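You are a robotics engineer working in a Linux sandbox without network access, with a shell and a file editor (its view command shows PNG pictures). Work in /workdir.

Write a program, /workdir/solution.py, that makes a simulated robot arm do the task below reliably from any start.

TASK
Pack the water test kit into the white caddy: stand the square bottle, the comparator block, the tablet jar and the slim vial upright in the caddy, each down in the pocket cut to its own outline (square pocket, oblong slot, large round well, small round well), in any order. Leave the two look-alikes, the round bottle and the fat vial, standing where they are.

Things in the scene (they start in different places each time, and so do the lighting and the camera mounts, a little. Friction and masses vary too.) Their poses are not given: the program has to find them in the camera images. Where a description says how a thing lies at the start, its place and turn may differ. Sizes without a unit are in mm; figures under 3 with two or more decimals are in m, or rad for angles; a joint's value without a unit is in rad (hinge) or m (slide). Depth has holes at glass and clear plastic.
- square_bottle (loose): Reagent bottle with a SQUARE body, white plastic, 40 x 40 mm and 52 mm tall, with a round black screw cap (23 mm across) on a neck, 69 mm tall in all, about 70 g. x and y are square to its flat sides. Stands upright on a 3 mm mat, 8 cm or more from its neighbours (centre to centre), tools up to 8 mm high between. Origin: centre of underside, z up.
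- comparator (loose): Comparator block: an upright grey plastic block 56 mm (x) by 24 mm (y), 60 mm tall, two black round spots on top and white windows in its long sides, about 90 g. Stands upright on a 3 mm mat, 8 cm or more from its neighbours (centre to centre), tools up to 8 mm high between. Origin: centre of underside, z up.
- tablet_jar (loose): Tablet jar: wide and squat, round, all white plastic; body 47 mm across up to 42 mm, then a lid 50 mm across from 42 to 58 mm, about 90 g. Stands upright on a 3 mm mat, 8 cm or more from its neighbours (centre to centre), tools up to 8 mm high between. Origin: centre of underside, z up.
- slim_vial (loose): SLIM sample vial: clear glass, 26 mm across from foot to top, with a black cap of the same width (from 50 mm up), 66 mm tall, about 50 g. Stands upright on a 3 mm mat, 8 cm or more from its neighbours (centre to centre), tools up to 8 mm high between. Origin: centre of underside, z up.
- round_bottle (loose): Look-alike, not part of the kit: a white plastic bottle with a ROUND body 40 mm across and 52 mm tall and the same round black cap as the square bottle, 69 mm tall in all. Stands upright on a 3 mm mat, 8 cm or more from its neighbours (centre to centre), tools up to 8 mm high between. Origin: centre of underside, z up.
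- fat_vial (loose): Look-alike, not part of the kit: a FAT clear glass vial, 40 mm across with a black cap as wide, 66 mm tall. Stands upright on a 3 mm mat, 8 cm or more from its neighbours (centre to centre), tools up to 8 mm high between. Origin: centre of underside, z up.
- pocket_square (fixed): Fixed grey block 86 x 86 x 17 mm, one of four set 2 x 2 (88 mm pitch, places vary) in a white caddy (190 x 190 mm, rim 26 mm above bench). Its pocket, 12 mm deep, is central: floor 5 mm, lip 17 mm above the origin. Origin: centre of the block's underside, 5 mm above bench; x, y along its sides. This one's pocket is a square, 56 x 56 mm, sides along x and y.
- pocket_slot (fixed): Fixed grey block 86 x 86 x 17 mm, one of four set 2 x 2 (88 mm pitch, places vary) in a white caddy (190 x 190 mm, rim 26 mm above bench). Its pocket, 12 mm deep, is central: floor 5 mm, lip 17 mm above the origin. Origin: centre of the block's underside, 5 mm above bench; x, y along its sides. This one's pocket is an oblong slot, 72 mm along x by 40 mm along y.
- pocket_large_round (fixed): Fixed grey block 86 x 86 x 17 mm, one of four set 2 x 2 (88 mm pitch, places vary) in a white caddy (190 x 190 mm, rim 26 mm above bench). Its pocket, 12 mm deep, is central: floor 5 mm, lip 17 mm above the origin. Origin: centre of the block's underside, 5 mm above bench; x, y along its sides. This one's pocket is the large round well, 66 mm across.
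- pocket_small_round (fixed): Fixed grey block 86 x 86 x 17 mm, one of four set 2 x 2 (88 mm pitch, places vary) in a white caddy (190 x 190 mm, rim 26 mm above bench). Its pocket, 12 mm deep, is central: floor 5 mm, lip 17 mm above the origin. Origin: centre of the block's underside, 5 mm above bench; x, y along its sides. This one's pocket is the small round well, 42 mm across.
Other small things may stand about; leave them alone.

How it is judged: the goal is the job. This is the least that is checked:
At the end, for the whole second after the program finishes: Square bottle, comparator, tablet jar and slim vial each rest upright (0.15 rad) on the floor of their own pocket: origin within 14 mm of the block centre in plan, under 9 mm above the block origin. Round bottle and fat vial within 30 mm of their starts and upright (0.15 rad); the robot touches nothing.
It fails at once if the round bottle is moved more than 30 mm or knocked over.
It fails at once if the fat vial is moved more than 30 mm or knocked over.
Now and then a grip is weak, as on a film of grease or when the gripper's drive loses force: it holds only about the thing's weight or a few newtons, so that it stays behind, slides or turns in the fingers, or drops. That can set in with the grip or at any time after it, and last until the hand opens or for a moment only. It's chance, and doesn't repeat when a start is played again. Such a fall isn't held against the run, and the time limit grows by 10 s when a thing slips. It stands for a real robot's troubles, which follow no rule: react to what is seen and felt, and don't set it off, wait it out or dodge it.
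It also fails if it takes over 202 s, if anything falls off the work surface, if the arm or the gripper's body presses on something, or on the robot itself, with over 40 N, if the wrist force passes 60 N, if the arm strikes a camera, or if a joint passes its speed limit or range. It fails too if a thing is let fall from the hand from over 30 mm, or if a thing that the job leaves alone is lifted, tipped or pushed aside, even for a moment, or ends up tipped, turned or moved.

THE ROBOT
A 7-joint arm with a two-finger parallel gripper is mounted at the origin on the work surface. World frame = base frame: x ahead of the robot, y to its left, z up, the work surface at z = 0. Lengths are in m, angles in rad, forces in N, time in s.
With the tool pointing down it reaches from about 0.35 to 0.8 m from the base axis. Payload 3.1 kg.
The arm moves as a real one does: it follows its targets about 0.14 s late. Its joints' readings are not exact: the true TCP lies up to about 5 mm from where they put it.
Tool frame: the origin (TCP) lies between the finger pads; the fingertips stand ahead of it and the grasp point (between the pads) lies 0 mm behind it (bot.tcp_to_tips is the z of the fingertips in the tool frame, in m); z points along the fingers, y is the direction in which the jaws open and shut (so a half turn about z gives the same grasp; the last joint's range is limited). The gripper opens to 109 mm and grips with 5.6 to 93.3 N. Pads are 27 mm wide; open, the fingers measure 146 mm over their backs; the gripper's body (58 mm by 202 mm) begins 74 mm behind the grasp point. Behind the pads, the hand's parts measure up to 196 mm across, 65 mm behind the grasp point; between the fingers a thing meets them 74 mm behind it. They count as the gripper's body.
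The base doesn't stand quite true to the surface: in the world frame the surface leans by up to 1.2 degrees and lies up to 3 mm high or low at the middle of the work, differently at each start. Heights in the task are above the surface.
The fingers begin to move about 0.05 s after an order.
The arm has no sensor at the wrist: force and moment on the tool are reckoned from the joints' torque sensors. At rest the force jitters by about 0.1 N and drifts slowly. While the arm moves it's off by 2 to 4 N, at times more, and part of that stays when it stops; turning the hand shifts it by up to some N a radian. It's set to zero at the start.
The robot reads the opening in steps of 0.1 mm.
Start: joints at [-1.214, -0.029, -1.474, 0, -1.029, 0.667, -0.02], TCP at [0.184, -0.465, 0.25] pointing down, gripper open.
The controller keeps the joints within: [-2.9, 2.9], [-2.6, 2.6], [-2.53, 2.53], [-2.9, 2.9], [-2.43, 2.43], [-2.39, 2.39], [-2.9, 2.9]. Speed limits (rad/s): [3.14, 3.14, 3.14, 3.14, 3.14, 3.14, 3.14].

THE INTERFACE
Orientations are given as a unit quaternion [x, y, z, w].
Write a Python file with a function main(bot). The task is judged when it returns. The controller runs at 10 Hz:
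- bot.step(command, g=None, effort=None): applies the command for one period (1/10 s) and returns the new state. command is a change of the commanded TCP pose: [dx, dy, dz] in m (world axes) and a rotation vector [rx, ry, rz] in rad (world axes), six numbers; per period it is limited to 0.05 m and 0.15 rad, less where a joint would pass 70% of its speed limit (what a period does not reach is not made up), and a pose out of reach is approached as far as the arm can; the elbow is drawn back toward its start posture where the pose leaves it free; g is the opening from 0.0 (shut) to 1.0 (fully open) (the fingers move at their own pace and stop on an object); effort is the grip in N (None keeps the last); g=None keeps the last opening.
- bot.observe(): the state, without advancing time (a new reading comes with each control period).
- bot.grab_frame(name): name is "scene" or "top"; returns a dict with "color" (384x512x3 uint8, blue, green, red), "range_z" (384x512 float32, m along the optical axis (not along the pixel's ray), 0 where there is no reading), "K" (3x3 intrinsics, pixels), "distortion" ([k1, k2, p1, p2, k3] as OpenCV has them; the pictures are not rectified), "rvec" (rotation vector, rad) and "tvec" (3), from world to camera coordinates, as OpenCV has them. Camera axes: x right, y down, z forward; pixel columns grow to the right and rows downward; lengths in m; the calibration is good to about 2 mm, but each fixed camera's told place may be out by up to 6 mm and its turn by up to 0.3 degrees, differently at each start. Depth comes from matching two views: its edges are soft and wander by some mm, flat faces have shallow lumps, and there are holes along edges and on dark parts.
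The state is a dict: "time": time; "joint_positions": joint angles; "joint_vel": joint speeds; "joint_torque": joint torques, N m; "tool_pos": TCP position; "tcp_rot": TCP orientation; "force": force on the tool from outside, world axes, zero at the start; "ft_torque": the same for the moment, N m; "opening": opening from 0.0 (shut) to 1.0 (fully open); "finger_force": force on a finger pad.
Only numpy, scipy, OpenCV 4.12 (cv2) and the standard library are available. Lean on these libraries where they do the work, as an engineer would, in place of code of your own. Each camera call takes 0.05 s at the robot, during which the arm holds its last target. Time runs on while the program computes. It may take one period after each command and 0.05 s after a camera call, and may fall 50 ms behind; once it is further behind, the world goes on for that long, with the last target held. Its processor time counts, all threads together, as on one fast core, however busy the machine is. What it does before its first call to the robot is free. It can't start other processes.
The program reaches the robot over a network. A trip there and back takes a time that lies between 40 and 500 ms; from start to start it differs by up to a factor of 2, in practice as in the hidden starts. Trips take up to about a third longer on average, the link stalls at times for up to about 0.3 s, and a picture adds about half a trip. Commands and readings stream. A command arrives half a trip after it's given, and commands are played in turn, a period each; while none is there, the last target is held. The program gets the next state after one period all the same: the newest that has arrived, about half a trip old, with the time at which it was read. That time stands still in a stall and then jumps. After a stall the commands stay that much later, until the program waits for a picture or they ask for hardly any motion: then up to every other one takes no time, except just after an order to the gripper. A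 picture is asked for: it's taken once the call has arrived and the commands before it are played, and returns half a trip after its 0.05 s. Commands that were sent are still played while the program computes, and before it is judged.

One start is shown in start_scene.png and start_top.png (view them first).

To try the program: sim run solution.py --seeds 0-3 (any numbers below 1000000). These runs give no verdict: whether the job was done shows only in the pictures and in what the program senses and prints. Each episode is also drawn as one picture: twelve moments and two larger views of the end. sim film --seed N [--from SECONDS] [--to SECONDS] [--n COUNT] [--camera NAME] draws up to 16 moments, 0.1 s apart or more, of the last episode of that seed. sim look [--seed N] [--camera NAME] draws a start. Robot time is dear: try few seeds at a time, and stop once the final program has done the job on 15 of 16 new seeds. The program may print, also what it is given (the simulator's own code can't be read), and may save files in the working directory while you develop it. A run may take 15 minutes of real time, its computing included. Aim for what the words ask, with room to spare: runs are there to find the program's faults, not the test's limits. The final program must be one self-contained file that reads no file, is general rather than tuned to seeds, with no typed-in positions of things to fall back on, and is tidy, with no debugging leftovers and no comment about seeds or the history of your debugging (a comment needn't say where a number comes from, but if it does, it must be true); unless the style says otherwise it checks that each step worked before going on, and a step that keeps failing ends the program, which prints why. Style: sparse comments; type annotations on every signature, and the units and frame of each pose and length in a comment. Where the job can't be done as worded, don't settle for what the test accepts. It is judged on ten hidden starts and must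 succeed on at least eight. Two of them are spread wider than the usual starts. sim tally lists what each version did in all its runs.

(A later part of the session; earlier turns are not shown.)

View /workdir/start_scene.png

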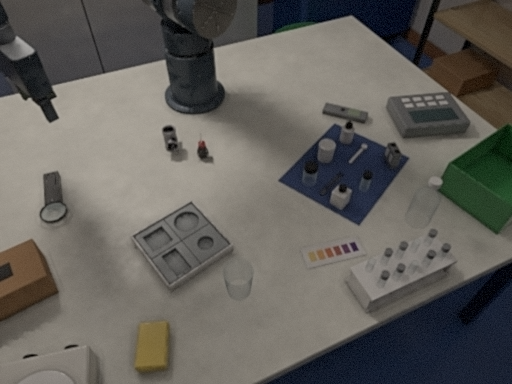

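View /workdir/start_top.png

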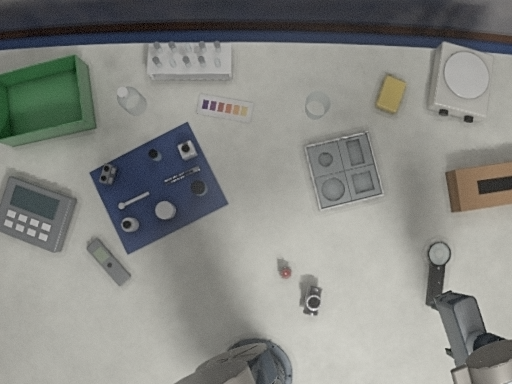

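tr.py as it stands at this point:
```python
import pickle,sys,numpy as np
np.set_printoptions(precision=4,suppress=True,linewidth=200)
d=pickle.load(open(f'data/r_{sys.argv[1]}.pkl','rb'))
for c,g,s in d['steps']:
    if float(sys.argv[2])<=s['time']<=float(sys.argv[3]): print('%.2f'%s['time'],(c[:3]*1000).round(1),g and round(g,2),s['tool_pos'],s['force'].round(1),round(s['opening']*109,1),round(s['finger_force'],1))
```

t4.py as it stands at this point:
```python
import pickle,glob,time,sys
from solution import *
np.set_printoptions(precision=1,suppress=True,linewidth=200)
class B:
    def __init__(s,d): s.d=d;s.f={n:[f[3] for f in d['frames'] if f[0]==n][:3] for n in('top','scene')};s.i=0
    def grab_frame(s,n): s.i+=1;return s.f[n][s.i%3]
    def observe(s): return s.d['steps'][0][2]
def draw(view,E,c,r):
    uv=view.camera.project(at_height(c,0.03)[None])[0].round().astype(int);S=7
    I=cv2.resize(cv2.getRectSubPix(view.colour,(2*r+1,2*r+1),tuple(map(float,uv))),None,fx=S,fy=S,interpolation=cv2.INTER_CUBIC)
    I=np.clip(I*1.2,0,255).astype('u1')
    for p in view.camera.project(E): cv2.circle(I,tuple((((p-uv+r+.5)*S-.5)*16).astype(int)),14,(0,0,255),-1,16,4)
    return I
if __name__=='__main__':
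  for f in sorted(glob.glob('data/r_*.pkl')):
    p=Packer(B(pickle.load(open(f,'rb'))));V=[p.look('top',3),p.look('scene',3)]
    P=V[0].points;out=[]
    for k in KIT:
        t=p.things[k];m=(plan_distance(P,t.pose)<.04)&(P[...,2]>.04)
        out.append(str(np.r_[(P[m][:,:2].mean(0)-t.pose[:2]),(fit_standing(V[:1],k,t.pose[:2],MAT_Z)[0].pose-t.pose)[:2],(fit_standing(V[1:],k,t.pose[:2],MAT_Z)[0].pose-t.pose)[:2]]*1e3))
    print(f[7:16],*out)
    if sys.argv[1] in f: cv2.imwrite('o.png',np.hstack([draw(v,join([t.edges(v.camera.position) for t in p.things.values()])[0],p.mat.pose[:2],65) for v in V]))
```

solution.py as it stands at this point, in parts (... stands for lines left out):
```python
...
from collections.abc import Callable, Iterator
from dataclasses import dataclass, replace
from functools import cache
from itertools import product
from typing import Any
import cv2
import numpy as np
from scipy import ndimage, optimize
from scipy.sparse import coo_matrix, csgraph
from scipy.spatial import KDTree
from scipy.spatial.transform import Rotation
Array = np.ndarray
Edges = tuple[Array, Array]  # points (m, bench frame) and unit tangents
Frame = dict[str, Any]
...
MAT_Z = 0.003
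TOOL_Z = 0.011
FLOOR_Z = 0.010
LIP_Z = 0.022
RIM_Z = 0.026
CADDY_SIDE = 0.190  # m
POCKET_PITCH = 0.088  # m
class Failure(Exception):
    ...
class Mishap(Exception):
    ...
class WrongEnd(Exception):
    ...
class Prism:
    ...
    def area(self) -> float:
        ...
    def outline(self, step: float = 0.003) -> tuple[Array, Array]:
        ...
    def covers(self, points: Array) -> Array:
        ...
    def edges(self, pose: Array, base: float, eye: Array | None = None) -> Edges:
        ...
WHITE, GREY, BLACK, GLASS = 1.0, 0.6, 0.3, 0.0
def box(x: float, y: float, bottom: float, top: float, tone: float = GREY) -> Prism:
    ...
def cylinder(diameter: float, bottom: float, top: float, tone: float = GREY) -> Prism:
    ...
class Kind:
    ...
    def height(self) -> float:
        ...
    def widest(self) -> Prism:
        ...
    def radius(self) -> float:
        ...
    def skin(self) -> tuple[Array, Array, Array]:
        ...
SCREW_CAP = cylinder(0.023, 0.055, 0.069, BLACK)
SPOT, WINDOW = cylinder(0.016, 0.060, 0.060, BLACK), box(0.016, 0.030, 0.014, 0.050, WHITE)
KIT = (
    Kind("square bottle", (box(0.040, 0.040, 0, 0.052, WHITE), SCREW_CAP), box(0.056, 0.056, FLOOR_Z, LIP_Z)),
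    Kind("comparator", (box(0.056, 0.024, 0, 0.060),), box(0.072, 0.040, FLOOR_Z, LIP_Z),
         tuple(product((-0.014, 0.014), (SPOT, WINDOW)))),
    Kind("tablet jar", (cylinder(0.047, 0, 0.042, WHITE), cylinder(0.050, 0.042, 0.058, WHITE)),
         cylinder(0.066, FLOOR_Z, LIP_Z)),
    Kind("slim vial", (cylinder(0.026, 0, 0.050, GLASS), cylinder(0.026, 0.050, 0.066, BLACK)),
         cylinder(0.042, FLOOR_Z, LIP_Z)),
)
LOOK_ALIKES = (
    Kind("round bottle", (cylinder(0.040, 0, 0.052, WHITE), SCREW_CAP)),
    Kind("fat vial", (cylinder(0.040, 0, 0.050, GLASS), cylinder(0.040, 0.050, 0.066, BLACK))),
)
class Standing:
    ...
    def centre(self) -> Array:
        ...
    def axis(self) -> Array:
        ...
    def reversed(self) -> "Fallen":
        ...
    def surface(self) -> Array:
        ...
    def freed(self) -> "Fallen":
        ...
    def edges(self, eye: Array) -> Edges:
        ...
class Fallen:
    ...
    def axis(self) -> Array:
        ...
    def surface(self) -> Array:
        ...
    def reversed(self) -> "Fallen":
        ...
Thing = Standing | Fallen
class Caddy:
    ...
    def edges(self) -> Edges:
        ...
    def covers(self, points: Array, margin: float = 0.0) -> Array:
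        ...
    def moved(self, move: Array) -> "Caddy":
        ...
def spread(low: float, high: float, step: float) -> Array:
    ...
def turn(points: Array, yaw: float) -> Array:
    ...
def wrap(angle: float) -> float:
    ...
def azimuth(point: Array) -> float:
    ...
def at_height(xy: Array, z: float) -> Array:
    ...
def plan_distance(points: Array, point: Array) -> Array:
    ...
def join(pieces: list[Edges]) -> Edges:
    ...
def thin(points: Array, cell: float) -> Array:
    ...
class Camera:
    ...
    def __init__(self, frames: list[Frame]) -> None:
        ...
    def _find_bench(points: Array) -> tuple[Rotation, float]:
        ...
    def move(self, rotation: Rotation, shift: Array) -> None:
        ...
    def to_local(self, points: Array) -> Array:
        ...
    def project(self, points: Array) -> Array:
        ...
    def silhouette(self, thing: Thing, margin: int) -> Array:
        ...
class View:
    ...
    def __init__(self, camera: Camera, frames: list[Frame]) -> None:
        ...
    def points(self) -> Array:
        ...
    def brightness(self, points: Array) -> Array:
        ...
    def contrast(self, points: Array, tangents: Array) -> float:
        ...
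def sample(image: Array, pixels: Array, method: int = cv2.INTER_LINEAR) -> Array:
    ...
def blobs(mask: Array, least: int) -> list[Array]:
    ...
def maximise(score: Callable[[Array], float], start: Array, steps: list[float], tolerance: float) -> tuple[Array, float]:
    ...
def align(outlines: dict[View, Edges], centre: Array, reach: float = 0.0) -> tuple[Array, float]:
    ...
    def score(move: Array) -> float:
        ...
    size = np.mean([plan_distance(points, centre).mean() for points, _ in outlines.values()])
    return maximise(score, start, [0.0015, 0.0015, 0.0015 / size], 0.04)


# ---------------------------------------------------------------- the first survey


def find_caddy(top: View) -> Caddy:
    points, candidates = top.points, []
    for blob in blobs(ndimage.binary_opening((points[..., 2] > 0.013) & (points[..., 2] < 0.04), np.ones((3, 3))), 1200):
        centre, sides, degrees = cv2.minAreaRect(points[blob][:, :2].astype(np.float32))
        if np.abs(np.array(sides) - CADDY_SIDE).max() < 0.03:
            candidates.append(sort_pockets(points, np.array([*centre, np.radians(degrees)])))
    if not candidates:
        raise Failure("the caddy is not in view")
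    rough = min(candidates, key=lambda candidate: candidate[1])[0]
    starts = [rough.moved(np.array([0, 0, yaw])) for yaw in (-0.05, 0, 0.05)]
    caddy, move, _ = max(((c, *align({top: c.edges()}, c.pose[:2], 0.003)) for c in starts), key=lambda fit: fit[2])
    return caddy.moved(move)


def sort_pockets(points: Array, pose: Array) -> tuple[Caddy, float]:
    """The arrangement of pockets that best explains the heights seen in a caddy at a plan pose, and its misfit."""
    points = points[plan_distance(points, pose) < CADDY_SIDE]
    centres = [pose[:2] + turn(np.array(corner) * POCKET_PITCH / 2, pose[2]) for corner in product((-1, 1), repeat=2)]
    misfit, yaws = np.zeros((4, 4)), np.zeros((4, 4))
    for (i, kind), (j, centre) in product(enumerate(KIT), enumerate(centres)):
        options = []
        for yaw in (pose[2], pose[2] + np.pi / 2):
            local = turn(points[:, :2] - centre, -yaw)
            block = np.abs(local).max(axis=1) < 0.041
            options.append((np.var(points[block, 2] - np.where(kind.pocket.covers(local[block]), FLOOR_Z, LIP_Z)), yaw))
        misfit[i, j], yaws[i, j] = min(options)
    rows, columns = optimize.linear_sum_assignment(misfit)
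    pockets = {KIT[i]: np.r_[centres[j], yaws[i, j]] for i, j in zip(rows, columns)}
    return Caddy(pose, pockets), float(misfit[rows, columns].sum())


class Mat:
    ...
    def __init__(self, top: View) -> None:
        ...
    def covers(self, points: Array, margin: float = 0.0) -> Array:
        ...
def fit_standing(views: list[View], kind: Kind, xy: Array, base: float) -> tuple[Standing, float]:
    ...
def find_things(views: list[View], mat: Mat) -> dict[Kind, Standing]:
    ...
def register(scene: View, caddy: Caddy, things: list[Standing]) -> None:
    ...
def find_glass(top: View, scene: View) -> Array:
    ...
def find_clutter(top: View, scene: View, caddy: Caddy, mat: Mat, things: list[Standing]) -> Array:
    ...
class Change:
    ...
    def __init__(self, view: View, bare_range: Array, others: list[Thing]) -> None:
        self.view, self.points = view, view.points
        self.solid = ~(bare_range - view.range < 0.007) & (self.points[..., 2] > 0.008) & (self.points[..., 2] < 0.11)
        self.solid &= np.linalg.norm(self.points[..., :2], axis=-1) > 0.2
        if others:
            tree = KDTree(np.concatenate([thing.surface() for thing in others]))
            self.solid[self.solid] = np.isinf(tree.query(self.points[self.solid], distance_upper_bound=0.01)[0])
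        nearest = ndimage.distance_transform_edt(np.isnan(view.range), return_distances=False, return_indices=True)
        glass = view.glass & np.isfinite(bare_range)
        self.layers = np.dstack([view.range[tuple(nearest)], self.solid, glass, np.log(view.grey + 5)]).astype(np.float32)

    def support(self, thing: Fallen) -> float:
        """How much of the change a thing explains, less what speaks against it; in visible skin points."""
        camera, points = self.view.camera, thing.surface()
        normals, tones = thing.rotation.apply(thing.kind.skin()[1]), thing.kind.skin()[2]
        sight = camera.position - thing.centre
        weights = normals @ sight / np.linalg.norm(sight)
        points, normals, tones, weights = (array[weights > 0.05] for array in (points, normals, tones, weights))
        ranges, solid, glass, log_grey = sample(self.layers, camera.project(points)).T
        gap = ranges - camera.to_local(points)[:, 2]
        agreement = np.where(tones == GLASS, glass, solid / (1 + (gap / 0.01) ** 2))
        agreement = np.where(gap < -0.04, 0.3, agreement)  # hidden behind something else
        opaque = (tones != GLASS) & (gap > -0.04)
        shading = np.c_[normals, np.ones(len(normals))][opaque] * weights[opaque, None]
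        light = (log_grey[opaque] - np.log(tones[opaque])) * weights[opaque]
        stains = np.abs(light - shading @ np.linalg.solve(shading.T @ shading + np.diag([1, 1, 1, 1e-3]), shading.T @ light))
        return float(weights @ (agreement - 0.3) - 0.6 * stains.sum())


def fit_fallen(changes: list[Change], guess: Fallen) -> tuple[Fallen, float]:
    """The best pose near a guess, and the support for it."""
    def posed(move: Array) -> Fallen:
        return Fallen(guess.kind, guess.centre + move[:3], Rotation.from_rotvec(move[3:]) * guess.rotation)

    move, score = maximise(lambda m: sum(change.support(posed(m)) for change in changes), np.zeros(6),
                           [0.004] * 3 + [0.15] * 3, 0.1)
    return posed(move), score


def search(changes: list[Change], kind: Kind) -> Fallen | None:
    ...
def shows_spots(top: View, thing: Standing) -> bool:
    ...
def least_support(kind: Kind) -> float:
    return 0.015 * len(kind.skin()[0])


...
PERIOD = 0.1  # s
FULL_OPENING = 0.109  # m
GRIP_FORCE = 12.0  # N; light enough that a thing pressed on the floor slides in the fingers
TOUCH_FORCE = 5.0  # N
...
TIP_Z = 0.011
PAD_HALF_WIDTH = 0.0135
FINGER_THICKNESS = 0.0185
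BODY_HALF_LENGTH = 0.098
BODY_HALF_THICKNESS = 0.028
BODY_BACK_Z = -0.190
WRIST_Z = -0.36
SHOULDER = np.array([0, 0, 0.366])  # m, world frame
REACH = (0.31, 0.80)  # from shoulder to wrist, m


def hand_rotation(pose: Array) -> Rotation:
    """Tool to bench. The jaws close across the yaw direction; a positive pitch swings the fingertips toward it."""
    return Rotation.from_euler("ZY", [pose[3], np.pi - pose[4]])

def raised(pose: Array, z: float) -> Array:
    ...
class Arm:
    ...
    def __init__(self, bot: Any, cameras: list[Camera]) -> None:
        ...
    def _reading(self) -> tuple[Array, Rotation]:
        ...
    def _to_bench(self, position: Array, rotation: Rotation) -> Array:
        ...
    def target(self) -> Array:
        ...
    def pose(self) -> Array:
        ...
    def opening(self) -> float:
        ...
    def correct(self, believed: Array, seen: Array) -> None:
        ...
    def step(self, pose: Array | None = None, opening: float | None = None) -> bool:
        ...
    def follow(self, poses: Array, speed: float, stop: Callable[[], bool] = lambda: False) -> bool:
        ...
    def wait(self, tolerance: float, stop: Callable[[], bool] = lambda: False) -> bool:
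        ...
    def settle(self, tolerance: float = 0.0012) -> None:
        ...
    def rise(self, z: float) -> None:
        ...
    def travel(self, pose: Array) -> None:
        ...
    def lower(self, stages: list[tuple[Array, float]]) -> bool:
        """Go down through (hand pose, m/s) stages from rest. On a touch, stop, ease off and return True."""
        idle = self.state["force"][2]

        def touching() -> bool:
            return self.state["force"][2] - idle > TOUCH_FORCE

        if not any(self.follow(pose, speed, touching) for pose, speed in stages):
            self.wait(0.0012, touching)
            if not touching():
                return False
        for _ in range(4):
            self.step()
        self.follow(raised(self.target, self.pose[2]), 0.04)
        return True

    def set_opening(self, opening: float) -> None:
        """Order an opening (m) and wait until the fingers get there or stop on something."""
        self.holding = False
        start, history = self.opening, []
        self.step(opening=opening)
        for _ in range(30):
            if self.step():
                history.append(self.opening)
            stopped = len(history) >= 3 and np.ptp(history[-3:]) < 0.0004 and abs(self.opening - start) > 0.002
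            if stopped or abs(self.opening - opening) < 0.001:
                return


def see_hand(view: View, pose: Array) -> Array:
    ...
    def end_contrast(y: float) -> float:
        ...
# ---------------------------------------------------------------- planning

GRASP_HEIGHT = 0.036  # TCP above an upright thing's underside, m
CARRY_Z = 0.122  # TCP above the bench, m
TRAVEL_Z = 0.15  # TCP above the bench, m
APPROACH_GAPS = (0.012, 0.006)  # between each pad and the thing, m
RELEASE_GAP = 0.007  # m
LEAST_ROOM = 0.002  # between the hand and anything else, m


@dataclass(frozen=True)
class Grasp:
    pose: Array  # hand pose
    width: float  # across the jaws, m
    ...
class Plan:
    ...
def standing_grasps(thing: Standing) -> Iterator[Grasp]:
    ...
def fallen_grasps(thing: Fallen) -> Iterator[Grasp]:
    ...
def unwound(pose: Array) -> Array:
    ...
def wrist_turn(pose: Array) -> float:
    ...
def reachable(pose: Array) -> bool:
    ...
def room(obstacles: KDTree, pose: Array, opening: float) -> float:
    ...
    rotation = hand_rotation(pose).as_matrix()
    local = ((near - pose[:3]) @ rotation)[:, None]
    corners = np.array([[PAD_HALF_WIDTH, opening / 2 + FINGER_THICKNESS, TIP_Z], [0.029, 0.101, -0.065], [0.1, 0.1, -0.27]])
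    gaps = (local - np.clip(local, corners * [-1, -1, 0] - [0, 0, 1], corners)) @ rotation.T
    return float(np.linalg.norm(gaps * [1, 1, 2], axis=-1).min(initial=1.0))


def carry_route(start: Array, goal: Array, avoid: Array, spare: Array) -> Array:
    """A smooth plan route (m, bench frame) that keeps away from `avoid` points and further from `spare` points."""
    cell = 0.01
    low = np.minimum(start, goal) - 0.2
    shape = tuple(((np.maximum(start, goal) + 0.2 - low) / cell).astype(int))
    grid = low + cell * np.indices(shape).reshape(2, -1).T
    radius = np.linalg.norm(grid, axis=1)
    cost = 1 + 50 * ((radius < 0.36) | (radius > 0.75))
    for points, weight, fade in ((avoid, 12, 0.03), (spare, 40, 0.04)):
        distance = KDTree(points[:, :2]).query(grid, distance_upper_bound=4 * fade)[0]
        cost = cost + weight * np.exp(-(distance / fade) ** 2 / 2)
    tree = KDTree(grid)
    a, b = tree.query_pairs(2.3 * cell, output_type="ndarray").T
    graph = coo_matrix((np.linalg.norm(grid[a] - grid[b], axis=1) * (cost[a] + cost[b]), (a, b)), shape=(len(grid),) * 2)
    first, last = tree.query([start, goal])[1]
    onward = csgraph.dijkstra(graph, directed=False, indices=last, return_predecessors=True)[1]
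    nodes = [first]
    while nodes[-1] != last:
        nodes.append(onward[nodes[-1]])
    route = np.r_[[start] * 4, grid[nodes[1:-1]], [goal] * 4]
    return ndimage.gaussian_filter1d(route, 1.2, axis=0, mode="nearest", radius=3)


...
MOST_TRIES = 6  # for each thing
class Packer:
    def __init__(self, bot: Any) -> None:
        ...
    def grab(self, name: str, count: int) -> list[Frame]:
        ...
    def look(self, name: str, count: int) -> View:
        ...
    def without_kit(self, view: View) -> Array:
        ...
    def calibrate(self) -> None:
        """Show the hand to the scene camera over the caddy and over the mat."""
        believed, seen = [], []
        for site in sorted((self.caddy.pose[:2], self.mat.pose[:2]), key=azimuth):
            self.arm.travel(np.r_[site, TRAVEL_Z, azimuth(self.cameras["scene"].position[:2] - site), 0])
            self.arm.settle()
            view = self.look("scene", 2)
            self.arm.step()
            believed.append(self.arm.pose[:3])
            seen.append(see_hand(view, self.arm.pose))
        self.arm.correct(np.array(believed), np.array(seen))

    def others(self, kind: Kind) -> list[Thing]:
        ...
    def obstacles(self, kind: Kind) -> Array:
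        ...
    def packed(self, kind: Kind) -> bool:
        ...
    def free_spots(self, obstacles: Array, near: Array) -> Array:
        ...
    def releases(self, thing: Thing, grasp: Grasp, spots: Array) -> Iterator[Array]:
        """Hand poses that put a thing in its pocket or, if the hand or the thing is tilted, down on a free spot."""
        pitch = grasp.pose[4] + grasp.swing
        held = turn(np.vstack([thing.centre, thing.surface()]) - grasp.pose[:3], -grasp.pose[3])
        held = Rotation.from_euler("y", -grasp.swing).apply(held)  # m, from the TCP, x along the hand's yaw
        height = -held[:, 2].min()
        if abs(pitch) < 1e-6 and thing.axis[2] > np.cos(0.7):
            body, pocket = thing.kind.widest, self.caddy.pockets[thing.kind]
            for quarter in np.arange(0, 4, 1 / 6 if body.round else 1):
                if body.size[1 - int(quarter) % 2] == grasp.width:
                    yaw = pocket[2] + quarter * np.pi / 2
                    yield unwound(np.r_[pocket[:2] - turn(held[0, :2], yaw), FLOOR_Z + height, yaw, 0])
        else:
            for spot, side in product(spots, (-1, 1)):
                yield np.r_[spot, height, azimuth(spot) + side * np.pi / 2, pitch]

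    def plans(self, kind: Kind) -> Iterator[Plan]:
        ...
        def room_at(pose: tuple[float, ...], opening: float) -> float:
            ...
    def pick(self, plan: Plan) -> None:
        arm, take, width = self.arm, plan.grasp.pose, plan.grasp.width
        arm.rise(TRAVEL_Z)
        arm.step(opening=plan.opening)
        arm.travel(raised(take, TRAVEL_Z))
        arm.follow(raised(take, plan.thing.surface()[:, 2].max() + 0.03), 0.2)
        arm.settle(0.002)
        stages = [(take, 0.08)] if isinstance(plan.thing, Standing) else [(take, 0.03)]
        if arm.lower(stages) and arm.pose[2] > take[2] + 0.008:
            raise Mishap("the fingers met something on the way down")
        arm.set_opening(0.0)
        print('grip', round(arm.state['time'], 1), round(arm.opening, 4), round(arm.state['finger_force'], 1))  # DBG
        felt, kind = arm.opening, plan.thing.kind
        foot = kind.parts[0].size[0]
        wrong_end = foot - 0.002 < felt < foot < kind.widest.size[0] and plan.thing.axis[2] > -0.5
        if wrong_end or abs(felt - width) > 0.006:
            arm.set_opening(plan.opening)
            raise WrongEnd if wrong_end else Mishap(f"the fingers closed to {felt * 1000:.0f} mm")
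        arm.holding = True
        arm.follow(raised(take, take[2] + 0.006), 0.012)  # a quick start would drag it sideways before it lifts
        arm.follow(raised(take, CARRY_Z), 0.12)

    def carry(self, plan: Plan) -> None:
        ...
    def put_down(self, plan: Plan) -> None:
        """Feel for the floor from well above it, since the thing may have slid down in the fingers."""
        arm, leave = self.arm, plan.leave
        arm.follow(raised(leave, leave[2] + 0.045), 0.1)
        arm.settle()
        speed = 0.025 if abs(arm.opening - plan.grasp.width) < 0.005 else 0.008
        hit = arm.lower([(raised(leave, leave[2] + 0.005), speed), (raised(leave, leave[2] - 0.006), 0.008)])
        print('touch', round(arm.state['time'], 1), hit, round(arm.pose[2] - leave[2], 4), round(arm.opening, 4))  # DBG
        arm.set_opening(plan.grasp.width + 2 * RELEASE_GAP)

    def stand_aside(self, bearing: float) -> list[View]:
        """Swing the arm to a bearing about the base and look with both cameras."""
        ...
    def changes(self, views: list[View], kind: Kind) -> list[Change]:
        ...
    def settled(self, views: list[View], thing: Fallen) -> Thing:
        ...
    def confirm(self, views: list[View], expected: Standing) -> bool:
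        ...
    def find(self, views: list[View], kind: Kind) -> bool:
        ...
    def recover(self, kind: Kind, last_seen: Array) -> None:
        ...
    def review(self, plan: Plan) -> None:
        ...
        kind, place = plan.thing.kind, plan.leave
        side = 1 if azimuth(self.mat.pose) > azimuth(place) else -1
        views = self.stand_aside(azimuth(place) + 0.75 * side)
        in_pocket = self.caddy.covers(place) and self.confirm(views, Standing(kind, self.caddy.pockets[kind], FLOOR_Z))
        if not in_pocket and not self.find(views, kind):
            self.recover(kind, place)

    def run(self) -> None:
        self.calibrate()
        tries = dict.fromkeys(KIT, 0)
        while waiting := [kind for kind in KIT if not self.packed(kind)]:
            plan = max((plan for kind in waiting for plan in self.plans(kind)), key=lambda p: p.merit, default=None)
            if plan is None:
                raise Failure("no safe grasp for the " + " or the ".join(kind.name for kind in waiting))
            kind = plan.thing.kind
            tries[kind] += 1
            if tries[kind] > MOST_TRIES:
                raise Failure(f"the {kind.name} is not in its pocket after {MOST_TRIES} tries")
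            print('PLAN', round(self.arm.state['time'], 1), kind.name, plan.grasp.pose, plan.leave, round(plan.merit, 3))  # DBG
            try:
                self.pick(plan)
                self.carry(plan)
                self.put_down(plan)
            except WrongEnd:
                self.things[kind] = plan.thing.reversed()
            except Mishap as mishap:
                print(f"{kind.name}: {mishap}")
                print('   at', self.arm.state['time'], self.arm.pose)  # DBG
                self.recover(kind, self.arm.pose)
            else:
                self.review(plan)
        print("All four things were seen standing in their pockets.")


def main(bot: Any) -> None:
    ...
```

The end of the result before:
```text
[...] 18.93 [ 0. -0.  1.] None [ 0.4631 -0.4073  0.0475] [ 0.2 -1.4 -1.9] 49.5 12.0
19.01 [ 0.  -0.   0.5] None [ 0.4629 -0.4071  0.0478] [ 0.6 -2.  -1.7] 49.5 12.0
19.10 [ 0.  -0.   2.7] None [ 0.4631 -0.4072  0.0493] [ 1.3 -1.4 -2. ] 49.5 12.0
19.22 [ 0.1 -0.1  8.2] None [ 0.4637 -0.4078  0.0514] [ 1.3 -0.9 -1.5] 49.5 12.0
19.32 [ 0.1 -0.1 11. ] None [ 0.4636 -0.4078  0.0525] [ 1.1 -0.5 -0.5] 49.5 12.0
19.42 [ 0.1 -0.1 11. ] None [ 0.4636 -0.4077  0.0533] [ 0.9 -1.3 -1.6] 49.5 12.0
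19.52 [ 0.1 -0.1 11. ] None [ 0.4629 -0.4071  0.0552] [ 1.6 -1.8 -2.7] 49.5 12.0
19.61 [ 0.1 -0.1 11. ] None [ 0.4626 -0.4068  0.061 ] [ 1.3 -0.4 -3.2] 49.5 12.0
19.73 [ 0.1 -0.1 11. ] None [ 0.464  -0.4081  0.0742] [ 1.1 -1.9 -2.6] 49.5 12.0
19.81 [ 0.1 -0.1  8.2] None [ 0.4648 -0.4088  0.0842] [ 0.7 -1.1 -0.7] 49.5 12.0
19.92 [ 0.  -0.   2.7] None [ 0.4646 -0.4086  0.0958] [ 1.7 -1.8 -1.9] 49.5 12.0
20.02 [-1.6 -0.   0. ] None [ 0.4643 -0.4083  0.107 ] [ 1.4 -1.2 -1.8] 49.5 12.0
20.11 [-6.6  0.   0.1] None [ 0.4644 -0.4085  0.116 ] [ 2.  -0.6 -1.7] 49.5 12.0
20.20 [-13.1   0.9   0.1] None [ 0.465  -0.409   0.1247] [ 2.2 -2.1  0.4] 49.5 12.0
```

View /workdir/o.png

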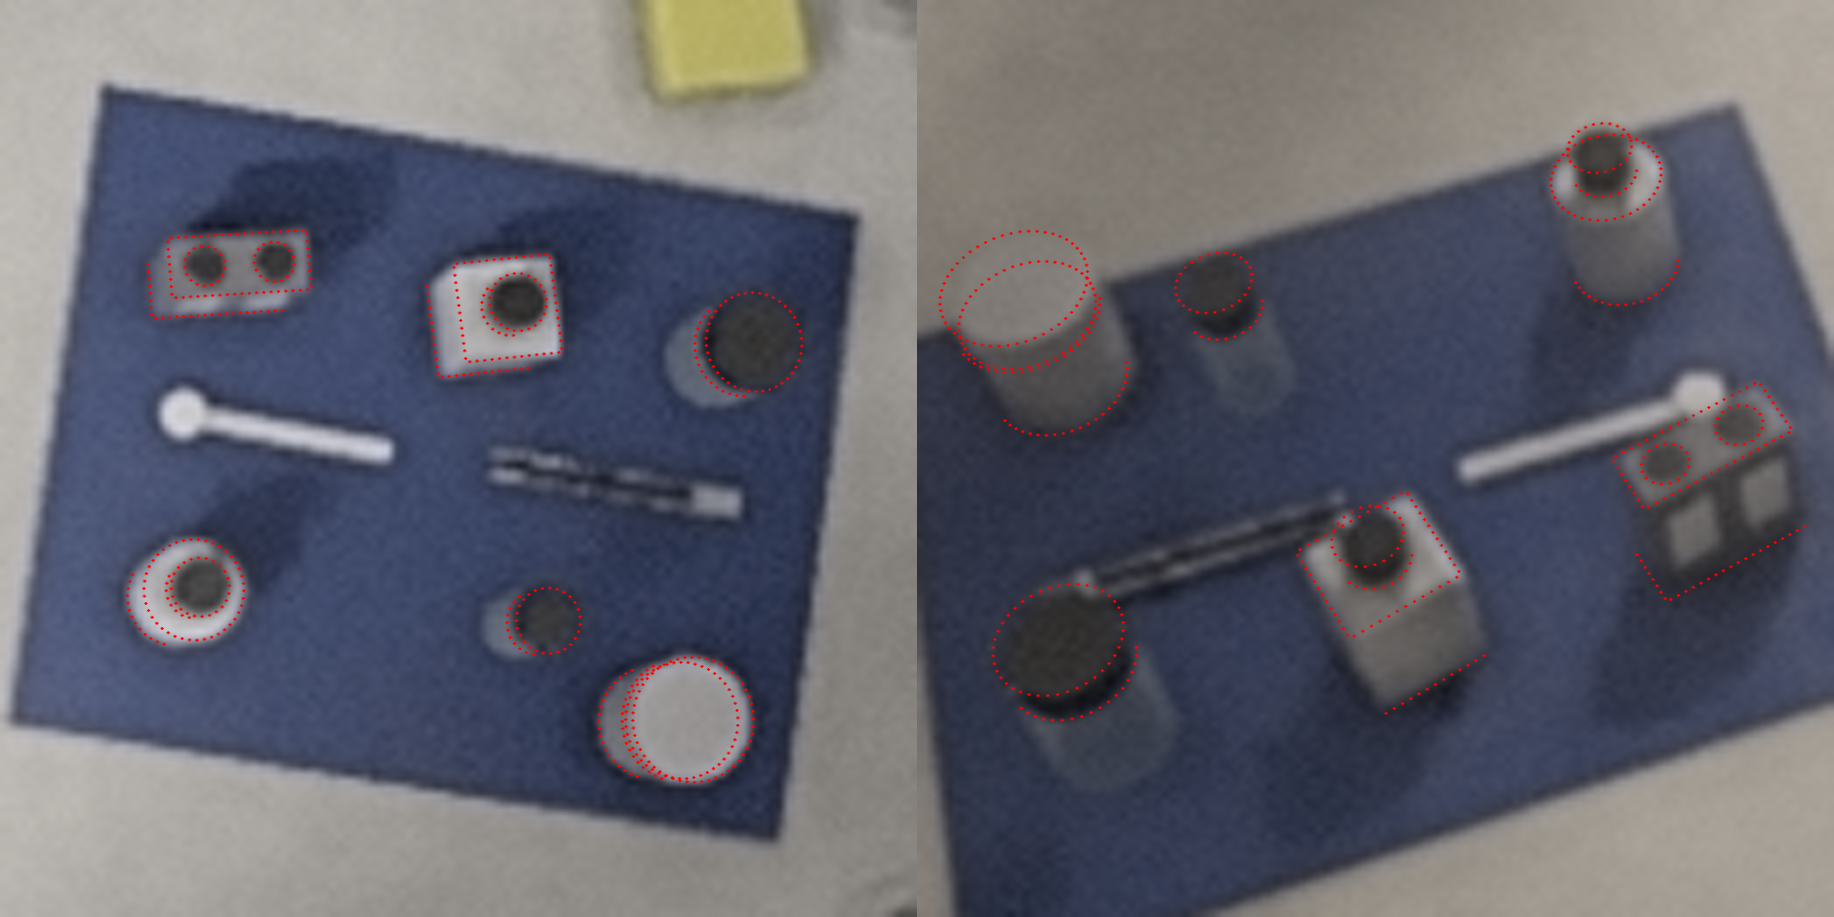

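```bash
cd /workdir; cat > reg.py <<'E'
import re,glob,numpy as np,sys
np.set_printoptions(precision=2,suppress=True,linewidth=200)
rows=[];seen=set()
for f in glob.glob('/tmp/bash_jobs.*/*/stdout'):
    cur=None
    for l in open(f,errors='ignore'):
        if l.strip().startswith('PLAN'):
            a=[np.array(x.split(),float) for x in re.findall(r'\[([^\]]*)\]',l)];cur=a;nm=l.split()[2]
        if l.strip().startswith('support') and cur is not None and l not in seen:
            seen.add(l);e=np.array(re.findall(r'\[([^\]]*)\]',l)[0].split(),float)
            if cur[1][4]==0 and cur[0][4]==0 and cur[1][2]>.04: rows.append((cur[0],cur[1],e[:2]*1e3,nm))
            cur=None
cam=np.array([1.2,-.36]);u=lambda v:v/np.linalg.norm(v);d=lambda a:np.array([np.cos(a),np.sin(a)]);pp=lambda v:np.array([-v[1],v[0]])
A=[];b=[]
for t,l,e,nm in rows:
    X=d(l[3]);F=[]
    for fn in(lambda p:u(cam-p[:2]),lambda p:pp(u(cam-p[:2]))): F.append(fn(l)-X*(fn(t)@d(t[3])))
    F+=[u(l[:2]),pp(u(l[:2])),X*(u(t[:2])@d(t[3])),X]
    A.append(np.array(F).T);b.append(e)
A=np.concatenate(A);b=np.concatenate(b);x=np.linalg.lstsq(A,b,rcond=None)[0]
print(len(rows),x,np.sqrt(np.diag(np.linalg.inv(A.T@A)))*np.std(b-A@x),np.sqrt(np.mean(b**2)),np.std(b-A@x))
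E=np.array([[e@d(l[3]),e@pp(d(l[3]))] for t,l,e,nm in rows]);print(E.mean(0),E.std(0),abs(E).max(0))
E
python3 reg.py; python3 tr.py 939290891 26.5 29.6
```

```text
26.52 [-0.   0.  -1.2] None [0.4909 0.179  0.0689] [ 3.1 -1.3 -1.4] 49.5 12.0
26.62 [-0.   0.  -0.4] None [0.4907 0.179  0.0667] [ 2.4 -0.9 -2. ] 49.5 12.0
26.72 [-0.   0.  -0.8] None [0.4909 0.179  0.0648] [ 1.8 -1.2 -1.9] 49.5 12.0
26.80 [-0.   0.  -0.8] None [0.4909 0.1791 0.0629] [ 2.3 -0.8 -1.6] 49.5 12.0
26.92 [-0.   0.  -0.8] None [0.4904 0.1789 0.0607] [ 1.2 -2.4 -1.7] 49.5 12.0
27.00 [-0.   0.  -0.8] None [0.4905 0.179  0.0601] [ 0.8 -1.2 -2. ] 49.5 12.0
27.12 [-0.   0.  -0.8] None [0.4911 0.1792 0.0597] [ 1.2 -1.7 -1.6] 49.5 12.0
27.20 [-0.   0.  -0.8] None [0.4909 0.1791 0.059 ] [ 1.5 -1.4 -1.1] 49.5 12.0
27.32 [-0.   0.  -0.8] None [0.4908 0.1792 0.0582] [ 1. -1.  2.] 49.5 12.0
27.39 [-0.   0.  -0.8] None [0.4909 0.1792 0.0582] [ 0.2 -1.5  6.6] 49.5 12.0
27.52 [0. 0. 0.] None [0.491  0.1792 0.0581] [-0.9 -2.  13.8] 49.5 12.0
27.61 [0. 0. 0.] None [0.4911 0.1792 0.058 ] [-2.1 -2.1 17.2] 49.5 12.0
27.73 [0. 0. 0.] None [0.4912 0.1792 0.0579] [-2.7 -3.  23.3] 49.5 12.0
27.82 [0. 0. 0.] None [0.4918 0.1794 0.0576] [-2.3 -2.8 23. ] 49.5 12.0
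27.88 [ 0. -0.  2.] None [0.4918 0.1795 0.0572] [-2.  -2.9 23.9] 49.5 12.0
27.93 [ 0. -0.  2.] None [0.4918 0.1795 0.0572] [-2.1 -2.8 23.2] 49.5 12.0
27.93 [0. 0. 0.] 0.59 [0.4918 0.1795 0.0572] [-2.1 -2.8 23.2] 49.5 12.0
28.17 [0. 0. 0.] None [0.4918 0.1795 0.0572] [-2.3 -2.7 23.4] 49.5 12.0
28.29 [0. 0. 0.] None [0.4918 0.1795 0.0572] [-2.2 -2.7 22.6] 49.5 12.0
28.43 [0. 0. 0.] None [0.4919 0.1795 0.0573] [-0.8 -1.5  4.8] 49.7 1.7
28.52 [0. 0. 0.] None [0.4902 0.1789 0.0557] [ 0.7 -2.3 -0.2] 60.2 0.0
28.62 [0. 0. 0.] None [0.4916 0.1793 0.0568] [ 1.7 -0.9  0.3] 63.6 0.0
28.69 [ 0.  -0.   1.4] None [0.4908 0.1791 0.0565] [ 1.4 -0.5 -1.2] 64.0 0.0
28.82 [ 0.1 -0.1  5.7] None [0.4907 0.1791 0.057 ] [ 1.6 -0.8 -0.5] 64.0 0.0
28.89 [ 0.1 -0.1 11.3] None [0.4906 0.1791 0.0571] [ 1.5 -0.8 -1.4] 64.0 0.0
29.02 [ 0.2 -0.1 15.5] None [0.4906 0.1791 0.0573] [ 1.6 -0.8 -1.1] 64.0 0.0
29.12 [ 0.2 -0.2 17. ] None [0.4905 0.179  0.0577] [ 1.2 -1.7 -1.4] 64.0 0.0
29.15 [ 0.2 -0.2 17. ] None [0.4903 0.179  0.0581] [ 1.3 -1.4 -1.1] 64.0 0.0
29.31 [ 0.2 -0.1 15.5] None [0.4895 0.1787 0.0659] [ 1.6 -1.7 -1.4] 64.0 0.0
29.42 [ 0.1 -0.1 11.3] None [0.4902 0.179  0.0793] [ 1.4 -0.9  0.2] 64.0 0.0
29.52 [ 0.1 -0.1  5.7] None [0.4915 0.1795 0.0957] [ 1.9  0.2 -1.2] 64.0 0.0
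Traceback (most recent call last):
  File "/workdir/reg.py", line 20, in <module>
    A=np.concatenate(A);b=np.concatenate(b);x=np.linalg.lstsq(A,b,rcond=None)[0]
ValueError: need at least one array to concatenate
```

```bash
cd /workdir; mkdir -p out; cat > out/a.txt <<'E'
PLAN 1 s [0.5484 0.2363 0.039 -0.9023 0] [0.5966 -0.2517 0.046 -1.2461 0]
support [-0.0003 0.0032]
PLAN 1 v [0.3645 0.3144 0.039 1.2336 0] [0.4852 -0.1964 0.046 1.1101 0]
support [0.0037 0]
PLAN 1 j [0.4939 0.3199 0.039 -0.7468 0] [0.5686 -0.1683 0.046 -0.7225 0]
support [0.0018 0.0002]
PLAN 1 c [0.4847 0.4205 0.039 1.4603 0] [0.5132 -0.2798 0.046 0.3247 0]
support [0.0035 -0.0016]
PLAN 1 j [0.4654 -0.236 0.039 -1.3879 0] [0.488 0.1344 0.046 -1.438 0]
support [0.0003 0.0012]
PLAN 1 s [0.4689 -0.1418 0.039 -0.1031 0] [0.4008 0.1457 0.046 -0.1291 0]
support [0.0008 -0.0004]
PLAN 1 c [0.6272 -0.3571 0.039 -0.8781 0] [0.4121 0.233 0.046 -0.1291 0]
support [0.0007 0.0014]
PLAN 1 v [0.433 -0.334 0.046 0.4391 0] [0.4994 0.2217 0.053 0.3945 0]
support [0.0023 0.0026]
PLAN 1 s [0.4121 0.3615 0.039 0.3912 0] [0.5759 -0.2212 0.046 0.4176 0]
support [0.0019 -0.0027]
PLAN 1 v [0.5797 0.3495 0.039 1.0425 0] [0.6563 -0.1855 0.046 0.9412 0]
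support [0.0001 -0.0025]
PLAN 1 j [0.5919 0.2564 0.039 -0.0059 0] [0.5402 -0.1407 0.046 -0.106 0]
support [-0.0011 -0.0008]
PLAN 1 c [0.4383 0.1542 0.039 1.2989 0] [0.6206 -0.105 0.046 0.4176 0]
support [0.0009 -0.0006]
PLAN 1 j [0.4629 -0.4076 0.039 1.3415 0] [0.4944 0.1756 0.046 1.387 0]
support [0.0014 0.0075]
PLAN 1 s [0.6267 -0.3315 0.039 -1.4356 0] [0.5237 0.0926 0.046 -1.231 0]
support [0.0002 0.0016]
PLAN 1 v [0.5006 -0.3455 0.039 -1.0801 0] [0.4408 0.0633 0.046 -0.7074 0]
support [-0.0018 0.0038]
PLAN 1 c [0.6398 -0.2208 0.039 1.6623 0] [0.4114 0.1462 0.046 0.3398 0]
support [-0.0009 0.0016]
PLAN 1 c [0.4489 -0.0689 0.039 -0.4783 0] [0.6182 0.1321 0.046 -0.3663 0]
support [0.0012 0.0002]
PLAN 1 v [0.5564 -0.2772 0.039 -0.8519 0] [0.5045 0.0814 0.046 -0.8899 0]
support [0.0033 0.0004]
PLAN 1 j [0.3751 -0.2766 0.039 -1.2942 0] [0.5867 0.0499 0.046 -0.3663 0]
support [-0.0011 -0.0006]
PLAN 1 s [0.5546 -0.1474 0.039 -0.8477 0] [0.5361 0.1636 0.046 -0.3663 0]
support [0.0007 -0.0002]
PLAN 1 j [0.532 0.2025 0.039 -0.0352 0] [0.605 -0.2193 0.046 -0.1258 0]
support [0.001 -0.0004]
PLAN 1 v [0.4747 0.3176 0.039 0.3192 0] [0.6383 -0.1378 0.046 0.136 0]
support [0.0019 -0.0001]
PLAN 1 s [0.3338 0.3686 0.039 -0.8606 0] [0.5236 -0.1861 0.046 -0.3876 0]
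support [-0.0009 0.0014]
PLAN 1 c [0.3824 0.1919 0.039 0.3558 0] [0.5568 -0.1046 0.046 -0.3876 0]
support [0.0003 0.0006]
PLAN 1 j [0.6624 -0.0635 0.039 0.0482 0] [0.3656 0.3407 0.046 -0.0357 0]
support [0.001 0.0039]
PLAN 1 s [0.6845 -0.181 0.039 0.4907 0] [0.3854 0.2549 0.046 0.2261 0]
support [0.0018 0.0015]
PLAN 1 s [0.3757 0.2852 0.039 0.649 0] [0.5535 -0.2128 0.046 -0.0894 0]
support [-0.001 0.0013]
PLAN 1 j [0.5128 0.2866 0.039 -1.0837 0] [0.6411 -0.2206 0.046 -0.8748 0]
support [-0.0004 0.0006]
PLAN 1 c [0.5095 0.2005 0.039 -1.0903 0] [0.5456 -0.3004 0.046 -0.0894 0]
support [-0.0022 0.0008]
PLAN 1 s [0.6035 -0.0183 0.039 -0.9098 0] [0.4583 0.3713 0.046 -0.4449 0]
support [0.0025 0.0008]
PLAN 1 j [0.5495 -0.1436 0.039 0.6985 0] [0.4204 0.2919 0.046 0.6023 0]
support [0.0023 0.0028]
PLAN 1 c [0.7213 -0.0655 0.039 -1.2023 0] [0.5377 0.3334 0.046 -0.4449 0]
support [0.0032 0.0026]
PLAN 1 c [0.4653 0.2185 0.039 0.0158 0] [0.5419 -0.2608 0.046 -0.3405 0]
support [-0.0007 -0.0015]
PLAN 1 j [0.421 0.3105 0.039 -0.1709 0] [0.5712 -0.1779 0.046 -0.3405 0]
support [0.0005 -0.0004]
PLAN 1 s [0.5848 0.357 0.039 -1.069 0] [0.4589 -0.2314 0.046 -0.3405 0]
support [0.0013 -0.0014]
E
sed -i "s#/tmp/bash_jobs.\*/\*/stdout#out/*.txt#" reg.py; python3 reg.py
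```

```text
35 [-0.72 -0.15  1.79  0.4  -0.46 -0.31] [0.43 0.33 0.45 0.32 0.69 0.61] 1.9191515982701464 1.6398500867004664
[0.53 0.32] [2.07 1.64] [7.63 3.93]
```

```bash
cd /workdir; python3 - <<'E'
import re
s=open('solution.py').read()
def R(a,b):
    global s
    assert s.count(a)==1,a
    s=s.replace(a,b)
s=''.join(l for l in s.splitlines(True) if '# DBG' not in l)
a=s.index('def find_caddy');b=s.index('    starts = [rough.moved')
s=s[:a]+'''def find_caddy(top: View) -> Caddy:
    """Match the caddy's relief against a plan map of heights, then fit the pockets' lips to the picture."""
    cell, corner, points = 0.003, np.array([0.15, -0.65]), top.points
    grid = corner + cell * np.indices((270, 434)).transpose(1, 2, 0)
    pixels = top.camera.project(at_height(grid, LIP_Z).reshape(-1, 3)).reshape(grid.shape).astype(np.float32)
    relief = cv2.remap(np.nan_to_num(points[..., 2]).clip(0, 0.05).astype(np.float32), pixels, None, cv2.INTER_LINEAR)
    offsets, matches = cell * (np.indices((101, 101)).transpose(1, 2, 0) - 50), []
    for yaw in spread(0, np.pi / 2, 0.05):
        local = np.abs(turn(offsets, -yaw))
        pocket = np.linalg.norm(local - POCKET_PITCH / 2, axis=-1) < 0.028
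        model = np.where(pocket, FLOOR_Z, LIP_Z) * (local.max(axis=-1) < CADDY_SIDE / 2)
        mask = (local.max(axis=-1) < CADDY_SIDE / 2 + 0.012).astype(np.float32)
        misfit = cv2.matchTemplate(relief, model.astype(np.float32), cv2.TM_SQDIFF, mask=mask) / mask.sum()
        least, _, (column, row), _ = cv2.minMaxLoc(misfit)
        matches.append((least, *grid[row + 50, column + 50], yaw))
    least, *pose = min(matches)
    if least > 0.009 ** 2:
        raise Failure("the caddy is not in view")
    rough = sort_pockets(points, np.array(pose))
'''+s[b:]
R('''-> tuple[Caddy, float]:
    """The arrangement of pockets that best explains the heights seen in a caddy at a plan pose, and its misfit."""''','''-> Caddy:
    """The arrangement of pockets that best explains the points (m, bench frame) seen in a caddy at a plan pose."""''')
R('''    rows, columns = optimize.linear_sum_assignment(misfit)
    pockets = {KIT[i]: np.r_[centres[j], yaws[i, j]] for i, j in zip(rows, columns)}
    return Caddy(pose, pockets), float(misfit[rows, columns].sum())''','''    pairs = zip(*optimize.linear_sum_assignment(misfit))
    return Caddy(pose, {KIT[i]: np.r_[centres[j], yaws[i, j]] for i, j in pairs})''')
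R('''        glass = view.glass & np.isfinite(bare_range)
        self.layers = np.dstack([view.range[tuple(nearest)], self.solid, glass, np.log(view.grey + 5)]).astype(np.float32)
''','''        blind = view.glass & np.isnan(bare_range)
        layers = [view.range[tuple(nearest)], self.solid, view.glass, blind, np.log(view.grey + 5)]
        self.layers = np.dstack(layers).astype(np.float32)
''')
a=s.index("        ranges, solid, glass, log_grey");b=s.index("\n\ndef fit_fallen")
s=s[:a]+'''        ranges, solid, glass, blind, log_grey = sample(self.layers, camera.project(points)).T
        gap = ranges - camera.to_local(points)[:, 2]
        hidden = (gap < -0.04) | (blind > 0.5)
        agreement = np.where(tones == GLASS, glass, solid / (1 + (gap / 0.01) ** 2)) - 0.25
        opaque = (tones != GLASS) & ~hidden
        shading = np.c_[normals, np.ones(len(normals))][opaque] * weights[opaque, None]
        light = (log_grey[opaque] - np.log(tones[opaque])) * weights[opaque]
        lamp = np.linalg.solve(shading.T @ shading + np.diag([1, 1, 1, 1e-3]), shading.T @ light)
        return float(weights[~hidden] @ agreement[~hidden] - 0.6 * np.abs(light - shading @ lamp).sum())
'''+s[b:]
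R("return 0.015 * len","return 0.025 * len")
R("REACH = (0.31, 0.80)","REACH = (0.31, 0.82)")
a=s.index("        if not any(self.follow(pose, speed, touching)");b=s.index("    def set_opening")
s=s[:a]+'''        def touch_lasts() -> bool:
            for _ in range(4):
                self.step()
            if not touching():
                return False
            self.follow(raised(self.target, self.pose[2]), 0.04)
            return True

        for pose, speed in stages:
            while self.follow(pose, speed, touching):
                if touch_lasts():
                    return True
        self.wait(0.0012, touching)
        return touching() and touch_lasts()

'''+s[b:]
R("hit = arm.lower(","arm.lower(")
R('''        arm.set_opening(plan.grasp.width + 2 * RELEASE_GAP)
''','''        arm.set_opening(plan.grasp.width + 2 * RELEASE_GAP)
        if arm.opening < plan.grasp.width + RELEASE_GAP:
            raise Failure(f"the fingers do not let go of the {plan.thing.kind.name}")
''')
R('''        stages = [(take, 0.08)] if isinstance(plan.thing, Standing) else [(take, 0.03)]
        if arm.lower(stages) and''','''        speed = 0.08 if isinstance(plan.thing, Standing) else 0.03
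        if arm.lower([(take, speed)]) and''')
R('''                    yield unwound(np.r_[pocket[:2] - turn(held[0, :2], yaw), FLOOR_Z + height, yaw, 0])''',
'''                    yield unwound(np.r_[aim - turn(held[0, :2], yaw), FLOOR_Z + height, yaw, 0])''')
R('''self.caddy.pockets[thing.kind]
            for quarter''','''self.caddy.pockets[thing.kind]
            aim = pocket[:2] * (1 - PRESS_GIVE / np.linalg.norm(pocket[:2]))
            for quarter''')
R("LEAST_ROOM = 0.002","PRESS_GIVE = 0.0015  # how far the arm gives outward as it presses a thing down, m\nLEAST_ROOM = 0.002")
R('''        believed, seen = [], []
        for site in sorted((self.caddy.pose[:2], self.mat.pose[:2]), key=azimuth):
            self.arm.travel(np.r_[site, TRAVEL_Z, azimuth(self.cameras["scene"].position[:2] - site), 0])
''','''        believed, seen = [], []
        sites = sorted((self.caddy.pose[:2], self.mat.pose[:2]), key=azimuth)
        for site in sites:
            self.arm.travel(showing_pose(self.cameras["scene"], site, np.mean(sites, axis=0)))
''')
R('''def carry_route(''','''def showing_pose(camera: Camera, site: Array, middle: Array) -> Array:
    """A hand pose broadside to a camera and wholly in its picture, between `site` and `middle` (m, bench frame)."""
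    corners = np.array(list(product([0], (-0.12, 0.12), (0, BODY_BACK_Z - 0.03))))
    for xy in np.linspace(site, middle, 10):
        pose = np.r_[xy, TRAVEL_Z, azimuth(camera.position[:2] - xy), 0]
        pixels = camera.project(hand_rotation(pose).apply(corners) + pose[:3])
        if np.all((pixels > 0) & (pixels < camera.rays.shape[1::-1])):
            return pose
    raise Failure("the scene camera cannot see the hand over the work")


def carry_route(''')
a=s.index("    def run(self)");b=s.index("\n\ndef main")
s=s[:a]+'''    def attempt(self, plan: Plan) -> None:
        kind = plan.thing.kind
        try:
            self.pick(plan)
            self.carry(plan)
            self.put_down(plan)
        except WrongEnd:
            self.things[kind] = plan.thing.reversed()
            self.report(kind, "it is the other way up")
        except Mishap as mishap:
            self.report(kind, str(mishap))
            self.recover(kind, self.arm.pose)
        else:
            self.review(plan)
        if not self.packed(kind):
            self.report(kind, "standing outside its pocket" if isinstance(self.things[kind], Standing) else "not upright")

    def inspect(self) -> bool:
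        """Look over the finished work with the arm out of the way. True if all four things are still packed."""
        views = self.stand_aside(np.copysign(1.25, azimuth(self.arm.target)))
        for kind in KIT:
            if not self.confirm(views, self.things[kind]) and not self.find(views, kind):
                raise Failure(f"the {kind.name} is nowhere to be seen")
            if self.packed(kind):
                offset = plan_distance(self.things[kind].pose, self.caddy.pockets[kind])
                self.report(kind, f"upright in its pocket, {offset * 1000:.1f} mm off centre")
        for thing in (self.things[kind] for kind in LOOK_ALIKES):
            shift = plan_distance(fit_standing(views, thing.kind, thing.pose[:2], MAT_Z)[0].pose, thing.pose)
            self.report(thing.kind, f"outline {shift * 1000:.1f} mm from where it was")
        return all(self.packed(kind) for kind in KIT)

    def report(self, kind: Kind, news: str) -> None:
        print(f"{self.arm.state['time']:5.1f} s  {kind.name}: {news}")

    def run(self) -> None:
        self.calibrate()
        tries = dict.fromkeys(KIT, 0)
        while not (all(self.packed(kind) for kind in KIT) and self.inspect()):
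            waiting = [kind for kind in KIT if not self.packed(kind)]
            plan = max((plan for kind in waiting for plan in self.plans(kind)), key=lambda p: p.merit, default=None)
            if plan is None:
                raise Failure("no safe grasp for the " + " or the ".join(kind.name for kind in waiting))
            kind = plan.thing.kind
            if tries[kind] == MOST_TRIES:
                raise Failure(f"the {kind.name} is not in its pocket after {MOST_TRIES} tries")
            tries[kind] += 1
            self.attempt(plan)
        print("The kit is packed.")
'''+s[b:]
open('solution.py','w').write(s)
E
cat > t5.py <<'E'
from t4 import *
import solution
np.set_printoptions(precision=3)
for f in sorted(glob.glob('data/r_*.pkl')):
    d=pickle.load(open(f,'rb'));t=time.time();p=Packer(B(d));t=time.time()-t
    V=[p.look('top',2),p.look('scene',1)]
    sup=[fit_fallen(p.changes(V,k),p.things[k].freed())[1]/len(k.skin()[0]) for k in KIT]
    ab=[fit_fallen(p.changes(V,k),Standing(k,p.caddy.pockets[k],FLOOR_Z).freed())[1]/len(k.skin()[0]) for k in KIT]
    c=p.cameras['scene'];m=(p.caddy.pose[:2]+p.mat.pose[:2])/2
    print(f[7:16],round(t,2),p.caddy.pose,np.array(sup),np.array(ab),[np.abs(showing_pose(c,x,m)[:2]-x).max().round(2) for x in(p.caddy.pose[:2],p.mat.pose[:2],np.array([.55,-.42]),np.array([.35,.4]))])
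E
OMP_NUM_THREADS=1 python3 t5.py
```

```text
423572343 1.35 [ 0.515 -0.205  1.23 ] [0.048 0.116 0.188 0.133] [-0.17  -0.1   -0.113 -0.085] [np.float64(0.0), np.float64(0.0), np.float64(0.05), np.float64(0.0)]
423580586 1.28 [0.418 0.308 0.226] [0.083 0.143 0.174 0.117] [-0.171 -0.103 -0.116 -0.087] [np.float64(0.0), np.float64(0.0), np.float64(0.06), np.float64(0.0)]
423592579 1.27 [0.479 0.313 1.127] [0.068 0.127 0.172 0.135] [-0.17  -0.097 -0.125 -0.084] [np.float64(0.0), np.float64(0.0), np.float64(0.06), np.float64(0.0)]
423679037 1.28 [ 0.593 -0.261  1.482] [0.094 0.121 0.177 0.167] [-0.171 -0.107 -0.131 -0.088] [np.float64(0.0), np.float64(0.0), np.float64(0.05), np.float64(0.0)]
546570491 1.25 [0.492 0.196 1.241] [0.092 0.146 0.172 0.139] [-0.189 -0.099  0.    -0.087] [np.float64(0.0), np.float64(0.0), np.float64(0.05), np.float64(0.0)]
632699406 1.29 [ 0.484 -0.218  1.113] [0.085 0.072 0.156 0.104] [-0.183 -0.104 -0.131 -0.093] [np.float64(0.0), np.float64(0.0), np.float64(0.05), np.float64(0.0)]
763738486 1.29 [0.642 0.136 1.406] [0.061 0.13  0.19  0.147] [-0.175 -0.101 -0.121 -0.084] [np.float64(0.0), np.float64(0.0), np.float64(0.04), np.float64(0.0)]
782418091 1.27 [0.418 0.308 0.226] [0.083 0.143 0.174 0.117] [-0.171 -0.103 -0.116 -0.087] [np.float64(0.0), np.float64(0.0), np.float64(0.06), np.float64(0.0)]
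782469257 1.26 [0.479 0.313 1.127] [0.068 0.127 0.172 0.135] [-0.17  -0.097 -0.125 -0.084] [np.float64(0.0), np.float64(0.0), np.float64(0.06), np.float64(0.0)]
939290055 1.25 [ 0.598 -0.163  0.417] [0.112 0.155 0.171 0.144] [-0.187 -0.105 -0.127 -0.087] [np.float64(0.0), np.float64(0.0), np.float64(0.05), np.float64(0.0)]
939290625 1.26 [0.45  0.184 1.441] [0.099 0.17  0.169 0.177] [-0.173 -0.099 -0.122 -0.085] [np.float64(0.0), np.float64(0.0), np.float64(0.04), np.float64(0.0)]
939290891 1.26 [0.468 0.119 0.339] [0.107 0.144 0.205 0.147] [-0.173 -0.1   -0.124 -0.084] [np.float64(0.0), np.float64(0.0), np.float64(0.07), np.float64(0.06)]
939306565 1.32 [ 0.541 -0.224  0.323] [0.115 0.165 0.192 0.145] [-0.184 -0.097 -0.117 -0.088] [np.float64(0.0), np.float64(0.0), np.float64(0.05), np.float64(0.04)]
992246742 1.27 [0.561 0.107 1.203] [0.129 0.078 0.165 0.115] [-0.172 -0.101 -0.128 -0.089] [np.float64(0.0), np.float64(0.0), np.float64(0.04), np.float64(0.0)]
997814834 1.29 [ 0.581 -0.162  1.183] [0.09  0.106 0.164 0.16 ] [ 0.    -0.1   -0.111 -0.084] [np.float64(0.0), np.float64(0.0), np.float64(0.05), np.float64(0.0)]
```

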